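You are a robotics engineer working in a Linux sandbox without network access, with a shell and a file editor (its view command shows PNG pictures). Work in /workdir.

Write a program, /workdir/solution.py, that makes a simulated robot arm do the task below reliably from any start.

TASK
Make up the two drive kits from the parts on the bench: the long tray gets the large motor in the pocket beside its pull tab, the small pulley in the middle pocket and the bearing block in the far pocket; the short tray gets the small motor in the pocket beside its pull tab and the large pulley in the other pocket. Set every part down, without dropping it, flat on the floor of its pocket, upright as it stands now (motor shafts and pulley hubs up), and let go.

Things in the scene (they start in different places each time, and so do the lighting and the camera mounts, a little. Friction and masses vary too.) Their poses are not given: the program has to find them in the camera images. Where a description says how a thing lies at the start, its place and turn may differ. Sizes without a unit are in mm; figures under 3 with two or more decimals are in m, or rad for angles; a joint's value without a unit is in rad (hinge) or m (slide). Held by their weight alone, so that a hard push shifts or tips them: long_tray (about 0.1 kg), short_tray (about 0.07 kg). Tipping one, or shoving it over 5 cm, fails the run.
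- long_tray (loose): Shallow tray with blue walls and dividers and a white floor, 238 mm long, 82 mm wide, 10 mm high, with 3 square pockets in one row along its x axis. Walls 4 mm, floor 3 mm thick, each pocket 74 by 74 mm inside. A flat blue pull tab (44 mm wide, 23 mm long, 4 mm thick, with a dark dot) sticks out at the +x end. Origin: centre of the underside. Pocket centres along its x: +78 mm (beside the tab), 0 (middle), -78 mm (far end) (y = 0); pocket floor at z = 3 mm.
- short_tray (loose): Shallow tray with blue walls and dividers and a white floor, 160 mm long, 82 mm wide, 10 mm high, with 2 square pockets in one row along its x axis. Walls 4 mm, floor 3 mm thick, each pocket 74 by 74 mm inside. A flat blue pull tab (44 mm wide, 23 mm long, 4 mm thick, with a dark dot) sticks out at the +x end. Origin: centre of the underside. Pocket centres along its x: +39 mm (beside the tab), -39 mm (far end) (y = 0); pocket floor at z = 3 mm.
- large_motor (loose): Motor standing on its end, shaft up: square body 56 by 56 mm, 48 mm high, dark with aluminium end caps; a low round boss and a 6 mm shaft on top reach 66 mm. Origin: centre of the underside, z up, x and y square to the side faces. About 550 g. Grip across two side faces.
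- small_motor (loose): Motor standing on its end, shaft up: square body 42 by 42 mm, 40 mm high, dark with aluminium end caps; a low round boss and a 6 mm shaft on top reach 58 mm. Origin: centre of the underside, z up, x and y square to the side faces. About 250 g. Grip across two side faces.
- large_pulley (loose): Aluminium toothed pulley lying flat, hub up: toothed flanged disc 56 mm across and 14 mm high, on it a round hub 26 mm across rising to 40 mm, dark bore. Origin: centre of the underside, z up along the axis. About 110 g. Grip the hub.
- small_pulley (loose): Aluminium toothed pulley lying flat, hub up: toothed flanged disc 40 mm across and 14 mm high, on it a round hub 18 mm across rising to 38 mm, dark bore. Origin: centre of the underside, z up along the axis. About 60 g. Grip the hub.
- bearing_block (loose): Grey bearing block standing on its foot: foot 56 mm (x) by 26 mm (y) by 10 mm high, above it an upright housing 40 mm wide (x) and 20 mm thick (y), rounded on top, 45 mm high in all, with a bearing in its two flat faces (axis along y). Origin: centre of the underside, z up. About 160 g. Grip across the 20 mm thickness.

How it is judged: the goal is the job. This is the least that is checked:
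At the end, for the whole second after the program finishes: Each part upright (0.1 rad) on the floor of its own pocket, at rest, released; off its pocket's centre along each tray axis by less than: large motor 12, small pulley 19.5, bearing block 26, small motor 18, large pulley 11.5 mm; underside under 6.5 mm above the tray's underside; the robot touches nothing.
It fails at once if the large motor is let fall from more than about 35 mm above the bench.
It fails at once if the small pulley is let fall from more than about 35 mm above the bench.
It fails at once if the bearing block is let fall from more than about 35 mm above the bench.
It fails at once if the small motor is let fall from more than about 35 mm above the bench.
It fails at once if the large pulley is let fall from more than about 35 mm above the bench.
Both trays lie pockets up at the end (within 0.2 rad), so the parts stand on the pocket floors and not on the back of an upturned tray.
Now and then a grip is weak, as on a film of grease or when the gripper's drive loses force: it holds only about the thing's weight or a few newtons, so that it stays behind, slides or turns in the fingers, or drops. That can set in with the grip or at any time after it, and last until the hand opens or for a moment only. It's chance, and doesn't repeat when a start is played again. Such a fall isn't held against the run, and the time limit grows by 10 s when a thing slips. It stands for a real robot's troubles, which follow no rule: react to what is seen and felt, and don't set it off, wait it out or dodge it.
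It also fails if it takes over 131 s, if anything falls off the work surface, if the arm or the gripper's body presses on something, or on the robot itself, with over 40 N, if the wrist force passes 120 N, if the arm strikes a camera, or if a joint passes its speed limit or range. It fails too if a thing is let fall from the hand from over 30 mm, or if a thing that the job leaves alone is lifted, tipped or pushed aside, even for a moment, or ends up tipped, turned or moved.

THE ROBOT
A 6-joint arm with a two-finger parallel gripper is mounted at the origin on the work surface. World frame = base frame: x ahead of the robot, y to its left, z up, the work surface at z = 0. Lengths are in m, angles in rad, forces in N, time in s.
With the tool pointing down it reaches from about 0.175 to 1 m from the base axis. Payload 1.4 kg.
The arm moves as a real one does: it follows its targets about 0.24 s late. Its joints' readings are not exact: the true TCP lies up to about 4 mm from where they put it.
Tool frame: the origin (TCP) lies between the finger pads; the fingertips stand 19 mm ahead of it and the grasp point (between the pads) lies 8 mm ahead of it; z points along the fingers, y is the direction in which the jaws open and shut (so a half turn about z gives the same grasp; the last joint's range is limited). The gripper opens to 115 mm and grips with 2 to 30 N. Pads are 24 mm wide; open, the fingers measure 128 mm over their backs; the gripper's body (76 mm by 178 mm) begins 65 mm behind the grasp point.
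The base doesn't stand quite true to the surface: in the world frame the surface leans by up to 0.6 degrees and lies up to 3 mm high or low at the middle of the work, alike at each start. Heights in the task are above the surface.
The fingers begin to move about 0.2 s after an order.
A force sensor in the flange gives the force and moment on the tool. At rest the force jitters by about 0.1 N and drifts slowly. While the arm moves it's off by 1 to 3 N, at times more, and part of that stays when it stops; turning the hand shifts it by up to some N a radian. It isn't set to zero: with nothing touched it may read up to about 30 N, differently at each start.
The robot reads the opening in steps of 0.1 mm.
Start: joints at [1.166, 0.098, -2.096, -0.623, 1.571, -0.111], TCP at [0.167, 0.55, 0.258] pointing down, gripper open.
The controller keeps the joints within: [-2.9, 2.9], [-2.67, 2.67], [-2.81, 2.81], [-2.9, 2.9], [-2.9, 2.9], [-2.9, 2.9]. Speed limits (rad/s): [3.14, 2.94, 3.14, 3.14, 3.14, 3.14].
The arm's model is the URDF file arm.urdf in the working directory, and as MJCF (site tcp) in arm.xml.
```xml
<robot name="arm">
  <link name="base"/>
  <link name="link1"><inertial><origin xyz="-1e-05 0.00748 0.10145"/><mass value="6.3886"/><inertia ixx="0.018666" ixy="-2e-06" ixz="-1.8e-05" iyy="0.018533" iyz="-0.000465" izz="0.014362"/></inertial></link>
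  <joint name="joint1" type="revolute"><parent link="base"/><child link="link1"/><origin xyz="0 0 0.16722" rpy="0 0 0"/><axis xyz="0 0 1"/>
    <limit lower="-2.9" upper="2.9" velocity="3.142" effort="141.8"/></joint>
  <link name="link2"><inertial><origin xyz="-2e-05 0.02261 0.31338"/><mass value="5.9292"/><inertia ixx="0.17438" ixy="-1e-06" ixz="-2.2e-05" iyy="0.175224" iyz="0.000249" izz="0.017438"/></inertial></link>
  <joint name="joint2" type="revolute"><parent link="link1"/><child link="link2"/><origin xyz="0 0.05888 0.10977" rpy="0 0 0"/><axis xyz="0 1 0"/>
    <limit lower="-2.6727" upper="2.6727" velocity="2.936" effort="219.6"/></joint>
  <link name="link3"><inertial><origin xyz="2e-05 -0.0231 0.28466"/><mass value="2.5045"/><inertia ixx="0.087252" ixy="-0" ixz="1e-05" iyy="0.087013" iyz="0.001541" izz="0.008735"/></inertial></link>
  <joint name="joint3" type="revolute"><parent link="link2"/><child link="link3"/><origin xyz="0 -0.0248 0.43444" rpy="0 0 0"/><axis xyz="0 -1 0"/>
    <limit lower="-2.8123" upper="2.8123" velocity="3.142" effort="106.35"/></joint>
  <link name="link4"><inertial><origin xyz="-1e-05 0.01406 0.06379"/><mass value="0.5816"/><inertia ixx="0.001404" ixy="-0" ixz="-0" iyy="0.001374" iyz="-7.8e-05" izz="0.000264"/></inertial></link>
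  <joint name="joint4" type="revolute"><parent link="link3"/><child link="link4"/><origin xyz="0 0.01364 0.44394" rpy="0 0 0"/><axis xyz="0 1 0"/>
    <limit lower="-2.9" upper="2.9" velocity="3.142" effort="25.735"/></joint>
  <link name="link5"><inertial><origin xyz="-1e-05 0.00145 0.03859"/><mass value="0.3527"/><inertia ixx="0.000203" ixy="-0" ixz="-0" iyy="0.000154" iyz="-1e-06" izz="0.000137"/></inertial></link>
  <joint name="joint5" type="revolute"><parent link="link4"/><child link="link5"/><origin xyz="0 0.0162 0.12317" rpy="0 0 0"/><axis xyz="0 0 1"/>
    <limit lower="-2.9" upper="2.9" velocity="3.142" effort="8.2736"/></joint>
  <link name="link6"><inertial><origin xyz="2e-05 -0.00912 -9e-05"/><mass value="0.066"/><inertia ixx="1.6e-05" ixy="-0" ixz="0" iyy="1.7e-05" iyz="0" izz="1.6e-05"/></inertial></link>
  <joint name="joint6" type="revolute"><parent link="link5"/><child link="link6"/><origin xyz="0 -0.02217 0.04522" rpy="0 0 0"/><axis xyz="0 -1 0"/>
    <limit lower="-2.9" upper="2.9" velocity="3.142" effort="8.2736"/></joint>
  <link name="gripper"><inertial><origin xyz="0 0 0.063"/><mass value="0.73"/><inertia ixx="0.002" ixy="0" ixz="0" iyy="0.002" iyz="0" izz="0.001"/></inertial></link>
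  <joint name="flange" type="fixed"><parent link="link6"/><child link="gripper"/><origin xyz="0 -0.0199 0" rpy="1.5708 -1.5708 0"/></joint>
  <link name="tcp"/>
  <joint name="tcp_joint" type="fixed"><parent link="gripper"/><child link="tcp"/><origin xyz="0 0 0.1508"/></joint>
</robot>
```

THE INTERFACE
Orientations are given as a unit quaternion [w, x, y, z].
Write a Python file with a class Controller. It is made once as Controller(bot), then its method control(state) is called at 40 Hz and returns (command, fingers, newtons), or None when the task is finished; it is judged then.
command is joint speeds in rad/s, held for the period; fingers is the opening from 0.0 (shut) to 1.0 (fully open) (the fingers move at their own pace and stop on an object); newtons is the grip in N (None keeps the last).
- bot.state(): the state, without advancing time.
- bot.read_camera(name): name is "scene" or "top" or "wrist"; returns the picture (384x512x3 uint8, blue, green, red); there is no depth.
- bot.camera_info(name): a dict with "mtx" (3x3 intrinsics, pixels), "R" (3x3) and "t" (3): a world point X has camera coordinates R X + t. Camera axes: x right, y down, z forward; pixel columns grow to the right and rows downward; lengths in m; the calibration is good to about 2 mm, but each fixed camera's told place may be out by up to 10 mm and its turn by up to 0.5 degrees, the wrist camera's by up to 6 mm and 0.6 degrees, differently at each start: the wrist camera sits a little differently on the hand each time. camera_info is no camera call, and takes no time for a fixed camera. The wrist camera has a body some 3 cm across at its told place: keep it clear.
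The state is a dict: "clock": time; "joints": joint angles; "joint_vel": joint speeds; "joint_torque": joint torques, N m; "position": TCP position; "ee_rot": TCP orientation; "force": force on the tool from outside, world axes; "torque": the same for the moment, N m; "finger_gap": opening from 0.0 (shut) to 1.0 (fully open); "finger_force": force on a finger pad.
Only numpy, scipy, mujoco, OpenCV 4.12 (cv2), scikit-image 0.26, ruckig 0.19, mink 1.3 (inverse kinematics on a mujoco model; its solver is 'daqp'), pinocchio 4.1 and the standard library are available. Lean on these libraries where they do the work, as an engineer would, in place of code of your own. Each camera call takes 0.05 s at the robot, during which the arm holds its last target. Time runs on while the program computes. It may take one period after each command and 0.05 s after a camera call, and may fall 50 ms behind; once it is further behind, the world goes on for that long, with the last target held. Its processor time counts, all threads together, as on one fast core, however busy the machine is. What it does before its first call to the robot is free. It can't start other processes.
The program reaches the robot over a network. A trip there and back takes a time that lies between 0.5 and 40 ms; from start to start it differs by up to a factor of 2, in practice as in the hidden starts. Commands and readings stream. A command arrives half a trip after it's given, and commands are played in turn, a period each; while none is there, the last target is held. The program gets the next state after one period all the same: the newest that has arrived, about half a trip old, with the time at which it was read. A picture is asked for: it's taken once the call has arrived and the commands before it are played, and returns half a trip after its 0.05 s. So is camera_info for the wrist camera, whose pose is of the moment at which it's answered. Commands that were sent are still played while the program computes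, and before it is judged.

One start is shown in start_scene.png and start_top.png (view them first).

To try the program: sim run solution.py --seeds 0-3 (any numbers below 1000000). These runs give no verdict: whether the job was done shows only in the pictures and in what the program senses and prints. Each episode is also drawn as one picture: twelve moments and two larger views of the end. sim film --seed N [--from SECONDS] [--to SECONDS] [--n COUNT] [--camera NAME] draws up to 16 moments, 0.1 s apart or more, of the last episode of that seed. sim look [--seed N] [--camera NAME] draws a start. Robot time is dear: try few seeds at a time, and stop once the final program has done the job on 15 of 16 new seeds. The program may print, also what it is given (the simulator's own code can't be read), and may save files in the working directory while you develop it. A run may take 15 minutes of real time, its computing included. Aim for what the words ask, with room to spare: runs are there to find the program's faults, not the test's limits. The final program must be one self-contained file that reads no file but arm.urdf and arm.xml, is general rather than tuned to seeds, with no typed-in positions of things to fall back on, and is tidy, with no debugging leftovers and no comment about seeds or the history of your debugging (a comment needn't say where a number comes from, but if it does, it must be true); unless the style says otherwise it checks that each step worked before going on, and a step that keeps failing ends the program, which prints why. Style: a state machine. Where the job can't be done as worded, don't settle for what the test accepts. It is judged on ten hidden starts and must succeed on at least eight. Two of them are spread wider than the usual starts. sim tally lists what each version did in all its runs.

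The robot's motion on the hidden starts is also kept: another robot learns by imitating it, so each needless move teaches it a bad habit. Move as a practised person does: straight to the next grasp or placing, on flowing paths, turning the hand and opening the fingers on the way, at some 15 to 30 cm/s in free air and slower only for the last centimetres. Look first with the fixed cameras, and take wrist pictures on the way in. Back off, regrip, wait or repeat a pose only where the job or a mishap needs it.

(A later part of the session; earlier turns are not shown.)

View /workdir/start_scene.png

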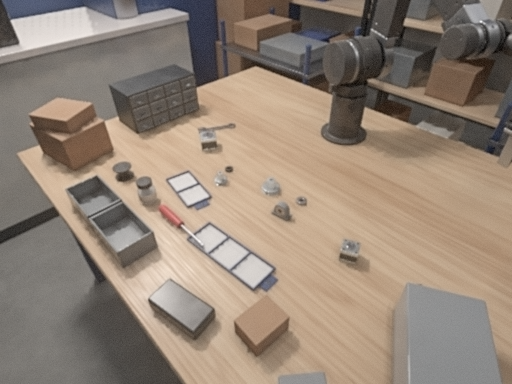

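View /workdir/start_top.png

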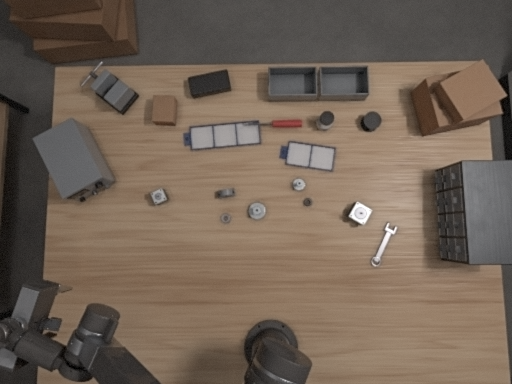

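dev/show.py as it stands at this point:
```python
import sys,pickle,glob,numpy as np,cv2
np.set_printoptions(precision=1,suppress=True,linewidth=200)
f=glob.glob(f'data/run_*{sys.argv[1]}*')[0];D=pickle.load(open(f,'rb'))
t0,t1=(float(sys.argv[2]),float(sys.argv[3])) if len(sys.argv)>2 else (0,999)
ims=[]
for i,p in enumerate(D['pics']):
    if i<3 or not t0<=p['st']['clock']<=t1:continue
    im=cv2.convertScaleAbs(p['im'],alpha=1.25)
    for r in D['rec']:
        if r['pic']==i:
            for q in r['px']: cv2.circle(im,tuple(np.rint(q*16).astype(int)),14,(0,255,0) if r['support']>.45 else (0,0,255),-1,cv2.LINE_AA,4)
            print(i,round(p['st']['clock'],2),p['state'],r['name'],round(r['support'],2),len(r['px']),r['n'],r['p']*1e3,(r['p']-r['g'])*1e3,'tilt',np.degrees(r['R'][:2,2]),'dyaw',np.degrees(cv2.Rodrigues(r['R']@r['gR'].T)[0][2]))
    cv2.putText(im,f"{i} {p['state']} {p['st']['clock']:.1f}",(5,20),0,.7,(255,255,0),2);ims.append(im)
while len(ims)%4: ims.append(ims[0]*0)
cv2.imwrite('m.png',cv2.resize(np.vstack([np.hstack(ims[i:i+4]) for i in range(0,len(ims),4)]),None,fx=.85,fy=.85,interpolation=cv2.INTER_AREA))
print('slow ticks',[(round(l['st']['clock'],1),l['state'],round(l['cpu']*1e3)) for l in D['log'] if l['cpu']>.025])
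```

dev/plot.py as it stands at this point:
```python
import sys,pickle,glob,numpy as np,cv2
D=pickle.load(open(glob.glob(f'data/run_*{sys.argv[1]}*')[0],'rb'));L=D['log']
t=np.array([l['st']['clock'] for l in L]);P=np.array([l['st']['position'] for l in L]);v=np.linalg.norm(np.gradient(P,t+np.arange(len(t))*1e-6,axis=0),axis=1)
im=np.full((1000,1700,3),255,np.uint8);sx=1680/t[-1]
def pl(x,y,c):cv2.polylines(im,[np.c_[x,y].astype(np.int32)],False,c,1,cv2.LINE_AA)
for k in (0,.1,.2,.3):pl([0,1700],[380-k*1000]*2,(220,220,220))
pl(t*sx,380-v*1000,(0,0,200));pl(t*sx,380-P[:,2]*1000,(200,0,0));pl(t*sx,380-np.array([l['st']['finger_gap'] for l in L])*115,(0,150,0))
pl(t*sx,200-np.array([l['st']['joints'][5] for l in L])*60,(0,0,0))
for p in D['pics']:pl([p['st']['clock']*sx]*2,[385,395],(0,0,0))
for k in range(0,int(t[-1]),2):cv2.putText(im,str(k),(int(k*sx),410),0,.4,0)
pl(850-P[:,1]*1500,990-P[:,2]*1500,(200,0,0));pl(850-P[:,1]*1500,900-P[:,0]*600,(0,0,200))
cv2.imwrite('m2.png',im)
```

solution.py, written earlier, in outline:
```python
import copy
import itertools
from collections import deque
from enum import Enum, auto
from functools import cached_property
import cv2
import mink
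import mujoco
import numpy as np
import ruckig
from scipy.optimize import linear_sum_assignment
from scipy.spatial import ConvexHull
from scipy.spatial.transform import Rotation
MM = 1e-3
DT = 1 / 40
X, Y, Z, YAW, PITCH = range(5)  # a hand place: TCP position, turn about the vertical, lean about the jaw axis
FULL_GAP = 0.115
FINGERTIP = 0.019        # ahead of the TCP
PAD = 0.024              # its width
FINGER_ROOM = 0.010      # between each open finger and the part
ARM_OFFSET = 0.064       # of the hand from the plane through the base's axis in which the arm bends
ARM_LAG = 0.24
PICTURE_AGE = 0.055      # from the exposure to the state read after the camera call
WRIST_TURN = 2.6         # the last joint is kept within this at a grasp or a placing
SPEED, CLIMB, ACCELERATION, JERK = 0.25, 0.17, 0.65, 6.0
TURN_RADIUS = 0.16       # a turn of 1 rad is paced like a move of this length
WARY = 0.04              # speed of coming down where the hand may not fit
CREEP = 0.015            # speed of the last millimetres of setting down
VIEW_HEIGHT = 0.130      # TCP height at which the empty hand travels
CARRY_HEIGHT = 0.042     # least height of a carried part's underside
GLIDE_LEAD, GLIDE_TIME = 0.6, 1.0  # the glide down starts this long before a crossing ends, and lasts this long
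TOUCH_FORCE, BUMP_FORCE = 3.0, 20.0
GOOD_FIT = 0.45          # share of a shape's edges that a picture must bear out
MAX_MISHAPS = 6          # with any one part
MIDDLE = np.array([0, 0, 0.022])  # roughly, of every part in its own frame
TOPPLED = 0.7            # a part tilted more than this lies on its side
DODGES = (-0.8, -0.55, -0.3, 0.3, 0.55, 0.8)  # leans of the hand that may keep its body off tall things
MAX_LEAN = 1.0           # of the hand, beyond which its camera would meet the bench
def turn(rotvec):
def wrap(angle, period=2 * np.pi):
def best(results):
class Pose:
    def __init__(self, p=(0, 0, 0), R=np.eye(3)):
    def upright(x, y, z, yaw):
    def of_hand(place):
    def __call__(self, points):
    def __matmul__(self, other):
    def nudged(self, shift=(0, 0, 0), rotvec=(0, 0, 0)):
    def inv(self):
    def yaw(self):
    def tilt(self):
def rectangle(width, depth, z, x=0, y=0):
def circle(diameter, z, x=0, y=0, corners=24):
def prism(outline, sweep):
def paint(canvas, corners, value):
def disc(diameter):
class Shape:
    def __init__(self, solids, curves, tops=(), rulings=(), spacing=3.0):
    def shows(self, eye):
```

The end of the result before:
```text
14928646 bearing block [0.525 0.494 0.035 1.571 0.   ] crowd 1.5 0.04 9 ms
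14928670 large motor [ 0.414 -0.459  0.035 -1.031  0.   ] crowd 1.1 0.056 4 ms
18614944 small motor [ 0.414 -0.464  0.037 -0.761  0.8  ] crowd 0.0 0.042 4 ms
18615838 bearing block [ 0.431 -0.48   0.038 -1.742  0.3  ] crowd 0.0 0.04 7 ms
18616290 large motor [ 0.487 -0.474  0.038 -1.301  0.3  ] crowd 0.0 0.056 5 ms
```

```bash
cd /workdir && sim run dev/dbg.py --seeds 143,89,161,32
```

```text
seed 143: ran (36.23 s, 0.97 s of it while the program computed)
  peaks (forces smoothed over 0.04 s; joint_speed as a share of its limit): {'wrist_N': 14.05, 'joint_speed': 0.47}
  printed:
    tag 18779398_8694
      8.3 s  small pulley: seated, -0.8 and -2.3 mm off the centre
     14.3 s  large motor: seated, -0.4 and -3.6 mm off the centre
     20.5 s  bearing block: seated, -1.9 and -3.8 mm off the centre
     26.6 s  large pulley: seated, +2.5 and -2.0 mm off the centre
     33.8 s  small motor: seated, -0.2 and -3.2 mm off the centre
     34.9 s  both kits are made up
seed 89: ran (37.88 s, 0.75 s of it while the program computed)
  peaks (forces smoothed over 0.04 s; joint_speed as a share of its limit): {'wrist_N': 14.26, 'joint_speed': 0.4}
  printed:
    tag 18779473_8699
      7.9 s  small pulley: seated, +0.6 and -2.4 mm off the centre
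     14.6 s  small motor: seated, -0.9 and -3.3 mm off the centre
     19.8 s  large pulley: seated, -1.4 and -2.8 mm off the centre
     26.0 s  bearing block: seated, -1.2 and -3.1 mm off the centre
     35.5 s  large motor: seated, -1.4 and -2.2 mm off the centre
     36.6 s  both kits are made up
seed 161: ran (39.18 s, 1.19 s of it while the program computed)
  peaks (forces smoothed over 0.04 s; joint_speed as a share of its limit): {'wrist_N': 10.34, 'joint_speed': 0.42}
  printed:
    tag 18779396_8697
      9.0 s  small motor: seated, -0.4 and -2.2 mm off the centre
     16.0 s  large pulley: seated, -1.5 and -2.6 mm off the centre
     24.9 s  bearing block: seated, -0.6 and -3.1 mm off the centre
     30.6 s  small pulley: seated, -0.3 and -3.1 mm off the centre
     36.8 s  large motor: seated, -0.4 and -2.7 mm off the centre
     37.9 s  both kits are made up
seed 32: ran (37.14 s, 0.62 s of it while the program computed)
  peaks (forces smoothed over 0.04 s; joint_speed as a share of its limit): {'wrist_N': 9.9, 'joint_speed': 0.2}
  printed:
    tag 18779671_8695
      8.4 s  bearing block: seated, -0.3 and -2.9 mm off the centre
     13.5 s  small pulley: seated, +1.2 and -2.6 mm off the centre
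     19.8 s  large pulley: seated, -1.5 and -2.2 mm off the centre
     22.6 s  small motor: the grip has gone weak
     28.4 s  small motor: seated, -0.4 and -3.6 mm off the centre
     34.7 s  large motor: seated, +0.3 and -3.0 mm off the centre
     35.8 s  both kits are made up
seed 32 drawn, picture: /workdir/pics/film_48_32.png
seed 89 drawn, picture: /workdir/pics/film_48_89.png
seed 143 drawn, picture: /workdir/pics/film_48_143.png
seed 161 drawn, picture: /workdir/pics/film_48_161.png
4 run
```

```bash
cd /workdir && OMP_NUM_THREADS=1 python dev/show.py 18779398 26.7 36 | cut -c1-220; cp m.png ma.png;  OMP_NUM_THREADS=1 python dev/show.py 18779473 20 27| cut -c1-220; python -c "
import cv2,numpy as np
cv2.imwrite('m.png',np.vstack([cv2.imread('ma.png'),cv2.imread('m.png')]))"; python dev/plot.py 18779473; sim film --seed 143 --from 28 --to 34 --n 12
```

View /workdir/m.png

View /workdir/m2.png

View /workdir/pics/film_48_143.png

```text
19 28.39 APPROACH small motor 0.69 180 5 [ 422.6 -475.7  -15.2] [ 2.3  0.1 -5.1] tilt [0.1 0.1] dyaw [7.7]
20 30.68 LIFT small motor 0.56 166 1 [ 7.1 -0.4 38.9] [-5.8 -0.4 -0.2] tilt [-29.3   0.4] dyaw [-0.6]
21 32.27 CARRY small motor 0.61 171 1 [ 7.1 -0.3 38.5] [-0.   0.  -0.4] tilt [-29.4   0.4] dyaw [0.1]
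21 32.27 CARRY short tray 0.74 177 4 [ 598.9 -231.   -11.2] [-1.2 -4.4  0.3] tilt [0.2 0. ] dyaw [0.1]
22 33.73 RELEASE short tray 0.69 114 4 [ 598.7 -232.2  -11.3] [-0.2 -1.3 -0.1] tilt [0.3 0.1] dyaw [0.2]
22 33.73 RELEASE small motor 0.64 170 1 [ 605.1 -193.8   -8.8] [ 1.4 -1.2 -0.2] tilt [ 0.2 -0. ] dyaw [-0.9]
slow ticks [(0.0, 'SURVEY', 1117), (8.3, 'RELEASE', 34), (9.8, 'APPROACH', 36), (12.7, 'CARRY', 30), (14.2, 'RELEASE', 27), (14.2, 'RELEASE', 25), (18.9, 'CARRY', 25), (33.8, 'RELEASE', 27)]
15 21.43 APPROACH bearing block 0.67 127 5 [ 555.5 -231.7   -4.1] [ 2.4 -2.3 -0.7] tilt [0.1 0. ] dyaw [-0.4]
16 23.17 LIFT bearing block 0.62 88 1 [ 0.  -0.2 37.4] [ 1.4 -0.2  0.3] tilt [ 0.2 -0.2] dyaw [0.1]
17 24.43 CARRY bearing block 0.77 82 1 [-0.8 -0.1 38.7] [-0.8  0.1  1.2] tilt [ 0.3 -0.3] dyaw [0.3]
17 24.43 CARRY long tray 0.7 218 4 [708.   50.2  -3.9] [ 1.4 -0.4  0.9] tilt [0.1 0. ] dyaw [-0.]
18 25.91 RELEASE long tray 0.71 199 4 [708.5  50.9  -4.2] [ 0.5  0.8 -0.3] tilt [ 0.3 -0.1] dyaw [0.1]
18 25.91 RELEASE bearing block 0.71 133 1 [712.4 -28.2  -1.4] [ 2.4 -0.2  1.5] tilt [-0.   0.1] dyaw [0.8]
slow ticks [(0.0, 'SURVEY', 1420), (9.7, 'APPROACH', 31), (18.4, 'CARRY', 28), (19.8, 'RELEASE', 29), (21.5, 'APPROACH', 35), (24.5, 'CARRY', 31), (26.0, 'RELEASE', 32), (33.9, 'CARRY', 35), (35.5, 'RELEASE', 31)]
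picture: /workdir/pics/part_5_143.png
```

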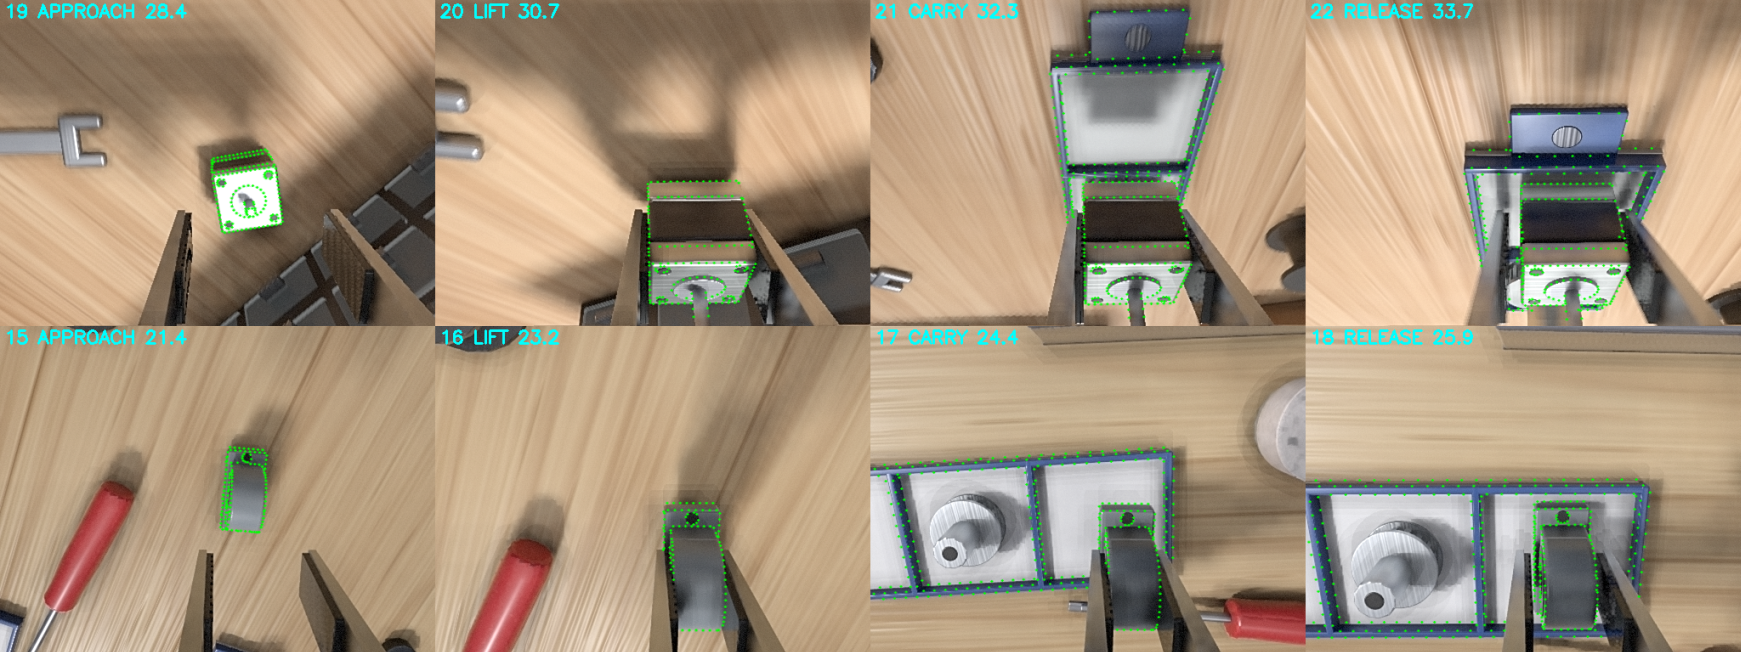

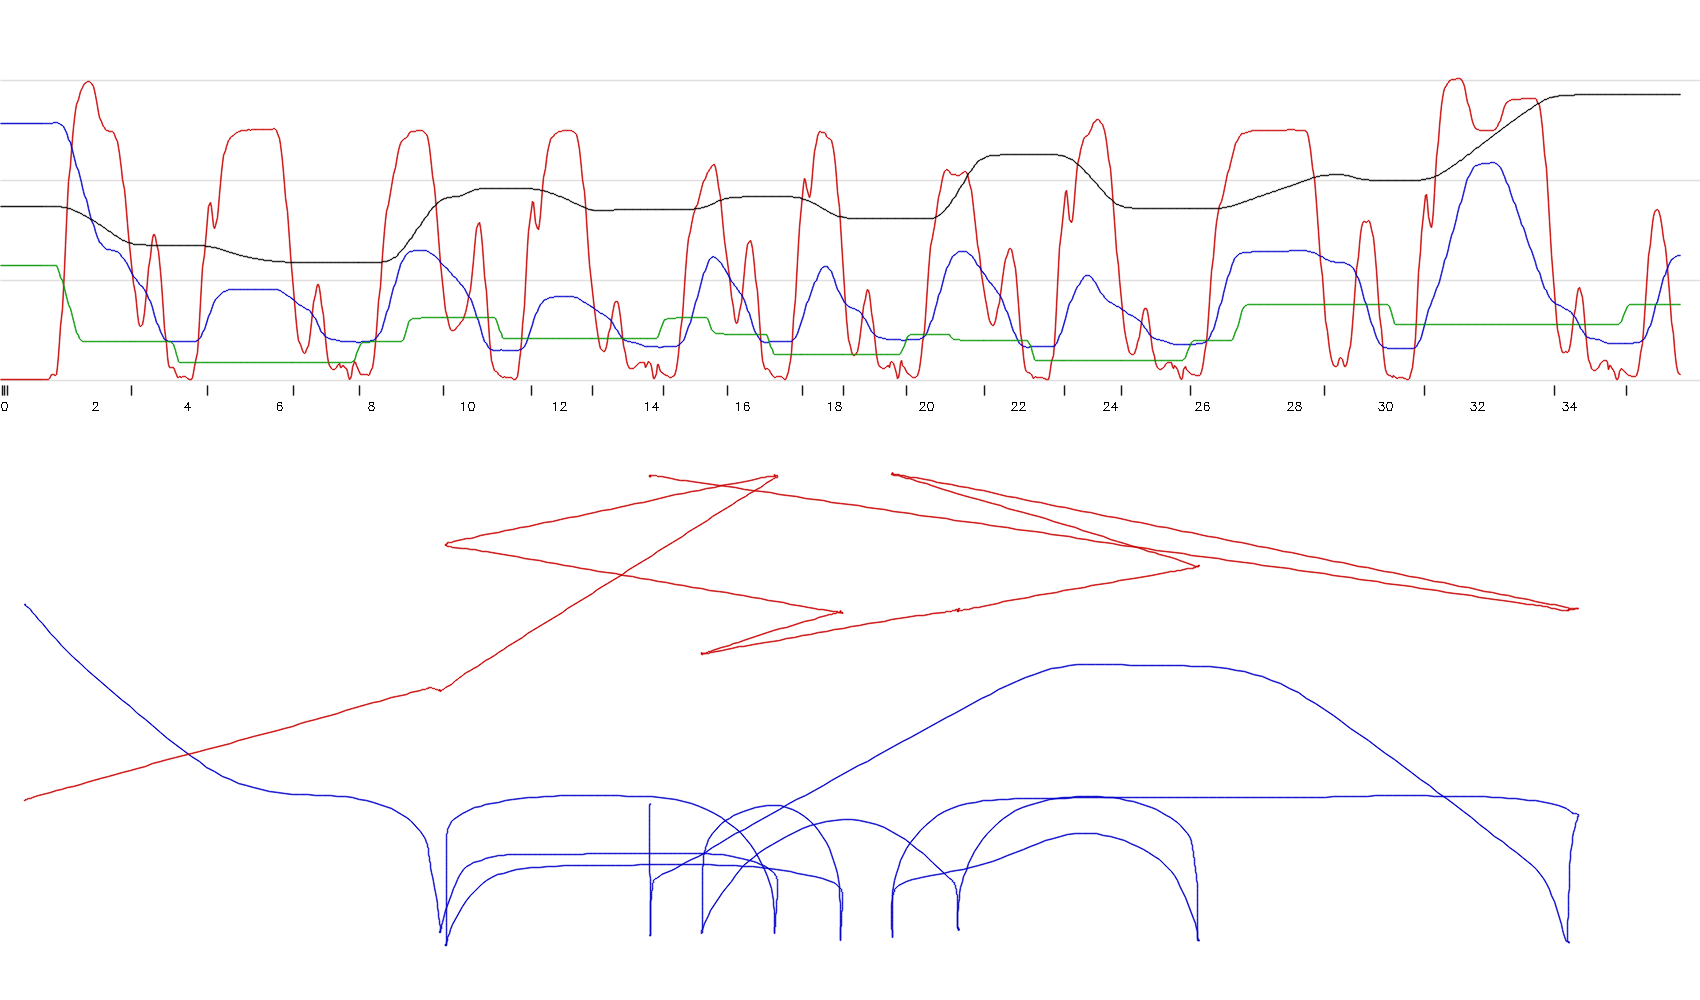

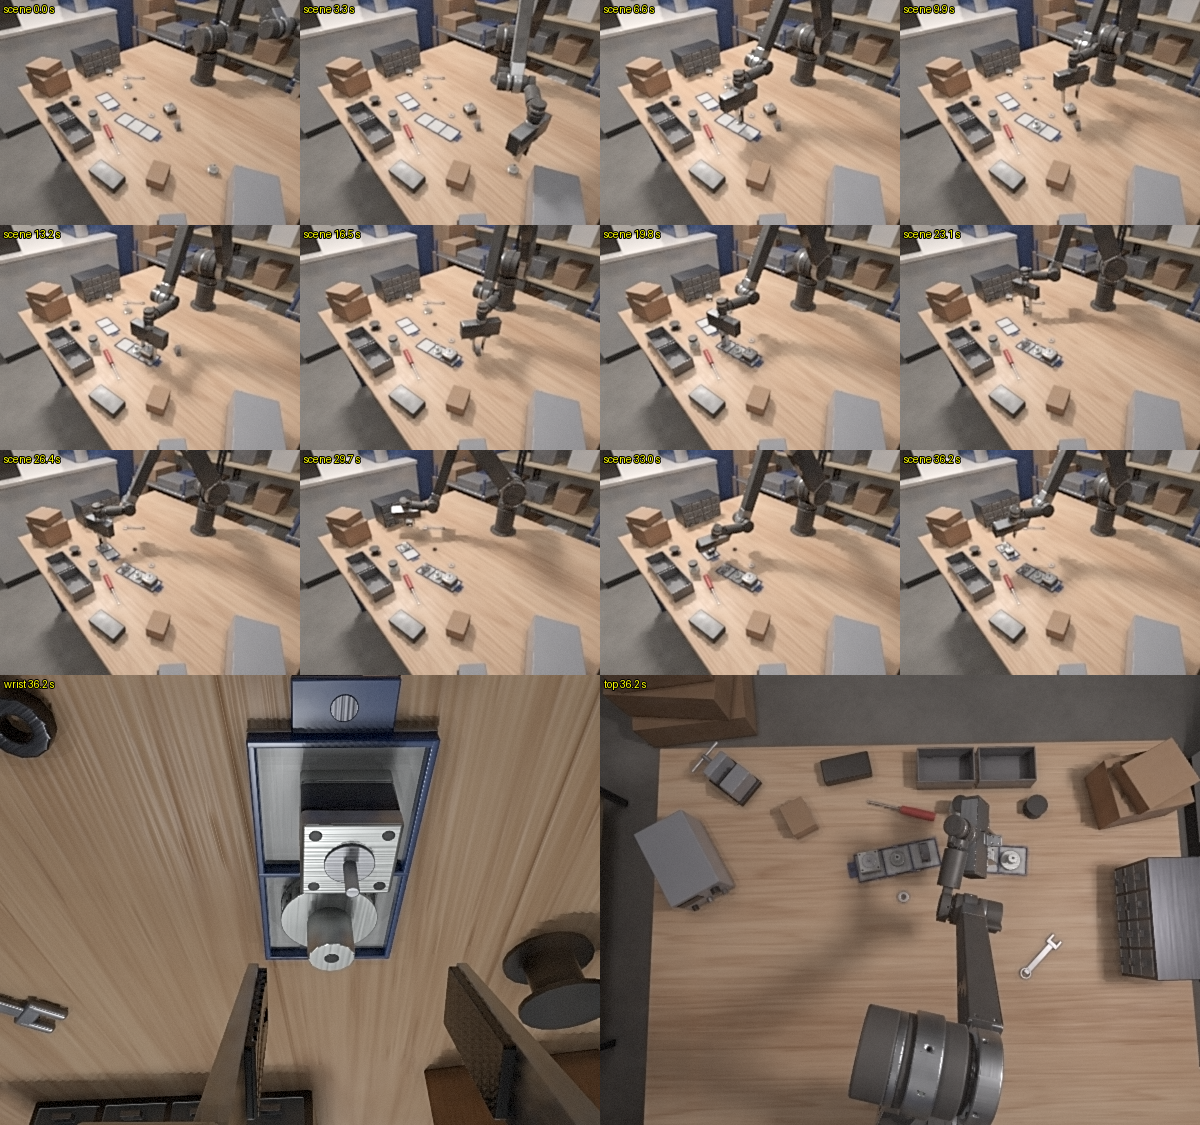

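```bash
cd /workdir && OMP_NUM_THREADS=1 python dev/show.py 18779396 16.1 25 | cut -c1-200; cp m.png ma.png;  OMP_NUM_THREADS=1 python dev/show.py 18779671 0 8.5| cut -c1-200; cat > dev/t16.py <<'E'
import sys;sys.path.insert(0,'.')
from solution import *
import pickle,glob
d=pickle.load(open(sorted(glob.glob('data/snap*'))[0],'rb'))
big=cv2.resize(d['top'][0],None,fx=2,fy=2);P=[]
for i in range(168):
    im=cv2.imread(f'looks/top_{i}.png');top=View(im,d['top'][1]['mtx'],Pose(d['top'][1]['t'],d['top'][1]['R']).inv)
    B=Bench();B.find_trays(top);B.find_parts(top,Camera(top.K,Pose((5,5,-1))))
    for p in B.parts+B.trays:
        if p.pose is None: print('missing',i,p.name);continue
        cv2.circle(big,tuple((top.project(p.pose.p)*2).astype(int)),2,(0,255,0) if p in B.parts else (255,0,0),-1);P.append([*p.pose.p[:2],p in B.parts])
P=np.array(P);print(P[P[:,2]>0].min(0),P[P[:,2]>0].max(0),P[P[:,2]==0].min(0),P[P[:,2]==0].max(0))
a=np.vstack([cv2.imread('ma.png'),cv2.imread('m.png')]);big=cv2.copyMakeBorder(big,0,0,0,a.shape[1]-1024,0)
cv2.imwrite('m.png',np.vstack([a,big]))
E
OMP_NUM_THREADS=1 python dev/t16.py
```

View /workdir/m.png

```text
11 18.68 APPROACH bearing block 0.7 162 5 [ 424.4 -494.9   -6.3] [ 0.  -7.1 -1. ] tilt [-0. -0.] dyaw [2.]
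12 20.72 LIFT bearing block 0.72 125 1 [-6.7  0.4 40.4] [1.3 0.4 0.5] tilt [17.1 -0.1] dyaw [-0.]
13 23.57 CARRY bearing block 0.59 116 1 [-5.4  0.6 38. ] [ 1.3  0.1 -2.4] tilt [17.4 -0.1] dyaw [-0.]
13 23.57 CARRY long tray 0.79 115 4 [591.8 234.5  -4.8] [3.6 2.2 0.8] tilt [ 0. -0.] dyaw [-0.5]
14 24.77 RELEASE long tray 0.83 89 4 [591.5 235.1  -4.5] [-0.3  0.6  0.2] tilt [ 0. -0.] dyaw [0.1]
14 24.77 RELEASE bearing block 0.52 128 1 [607.2 158.    0. ] [ 2.1  0.5 -0.8] tilt [-0. -0.] dyaw [-0.4]
slow ticks [(0.0, 'SURVEY', 1392), (3.1, 'APPROACH', 43), (15.9, 'RELEASE', 32), (30.5, 'RELEASE', 29), (32.2, 'APPROACH', 36)]
3 2.83 APPROACH bearing block 0.49 175 5 [520.7 473.8  -2.8] [ -4.7 -20.2  -2.8] tilt [0. 0.] dyaw [-2.4]
4 4.94 LIFT bearing block 0.6 151 1 [-1.2  0.3 38.3] [-0.1  0.3  0.8] tilt [0.4 0.1] dyaw [0.1]
5 6.92 CARRY bearing block 0.56 153 1 [-1.5  0.4 39. ] [-0.3  0.1  0.8] tilt [0.3 0.1] dyaw [0.1]
5 6.92 CARRY long tray 0.73 147 4 [651.9 104.3  -6.2] [ 4.8  5.8 -3.4] tilt [ 0. -0.] dyaw [-1.6]
6 8.32 RELEASE long tray 0.8 142 4 [652.  105.5  -6. ] [0.1 1.2 0.2] tilt [0.1 0. ] dyaw [-0.]
6 8.32 RELEASE bearing block 0.57 166 1 [642.6  27.7  -2.2] [1.5 0.7 1.1] tilt [0.  0.1] dyaw [-0.2]
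slow ticks [(0.0, 'SURVEY', 1206), (2.9, 'APPROACH', 31), (26.8, 'CARRY', 33), (34.7, 'RELEASE', 26)]
[ 0.30090994 -0.49165603  1.        ] [0.65484126 0.53238599 1.        ] [ 0.45489508 -0.25077361  0.        ] [0.73049676 0.30359194 0.        ]
```

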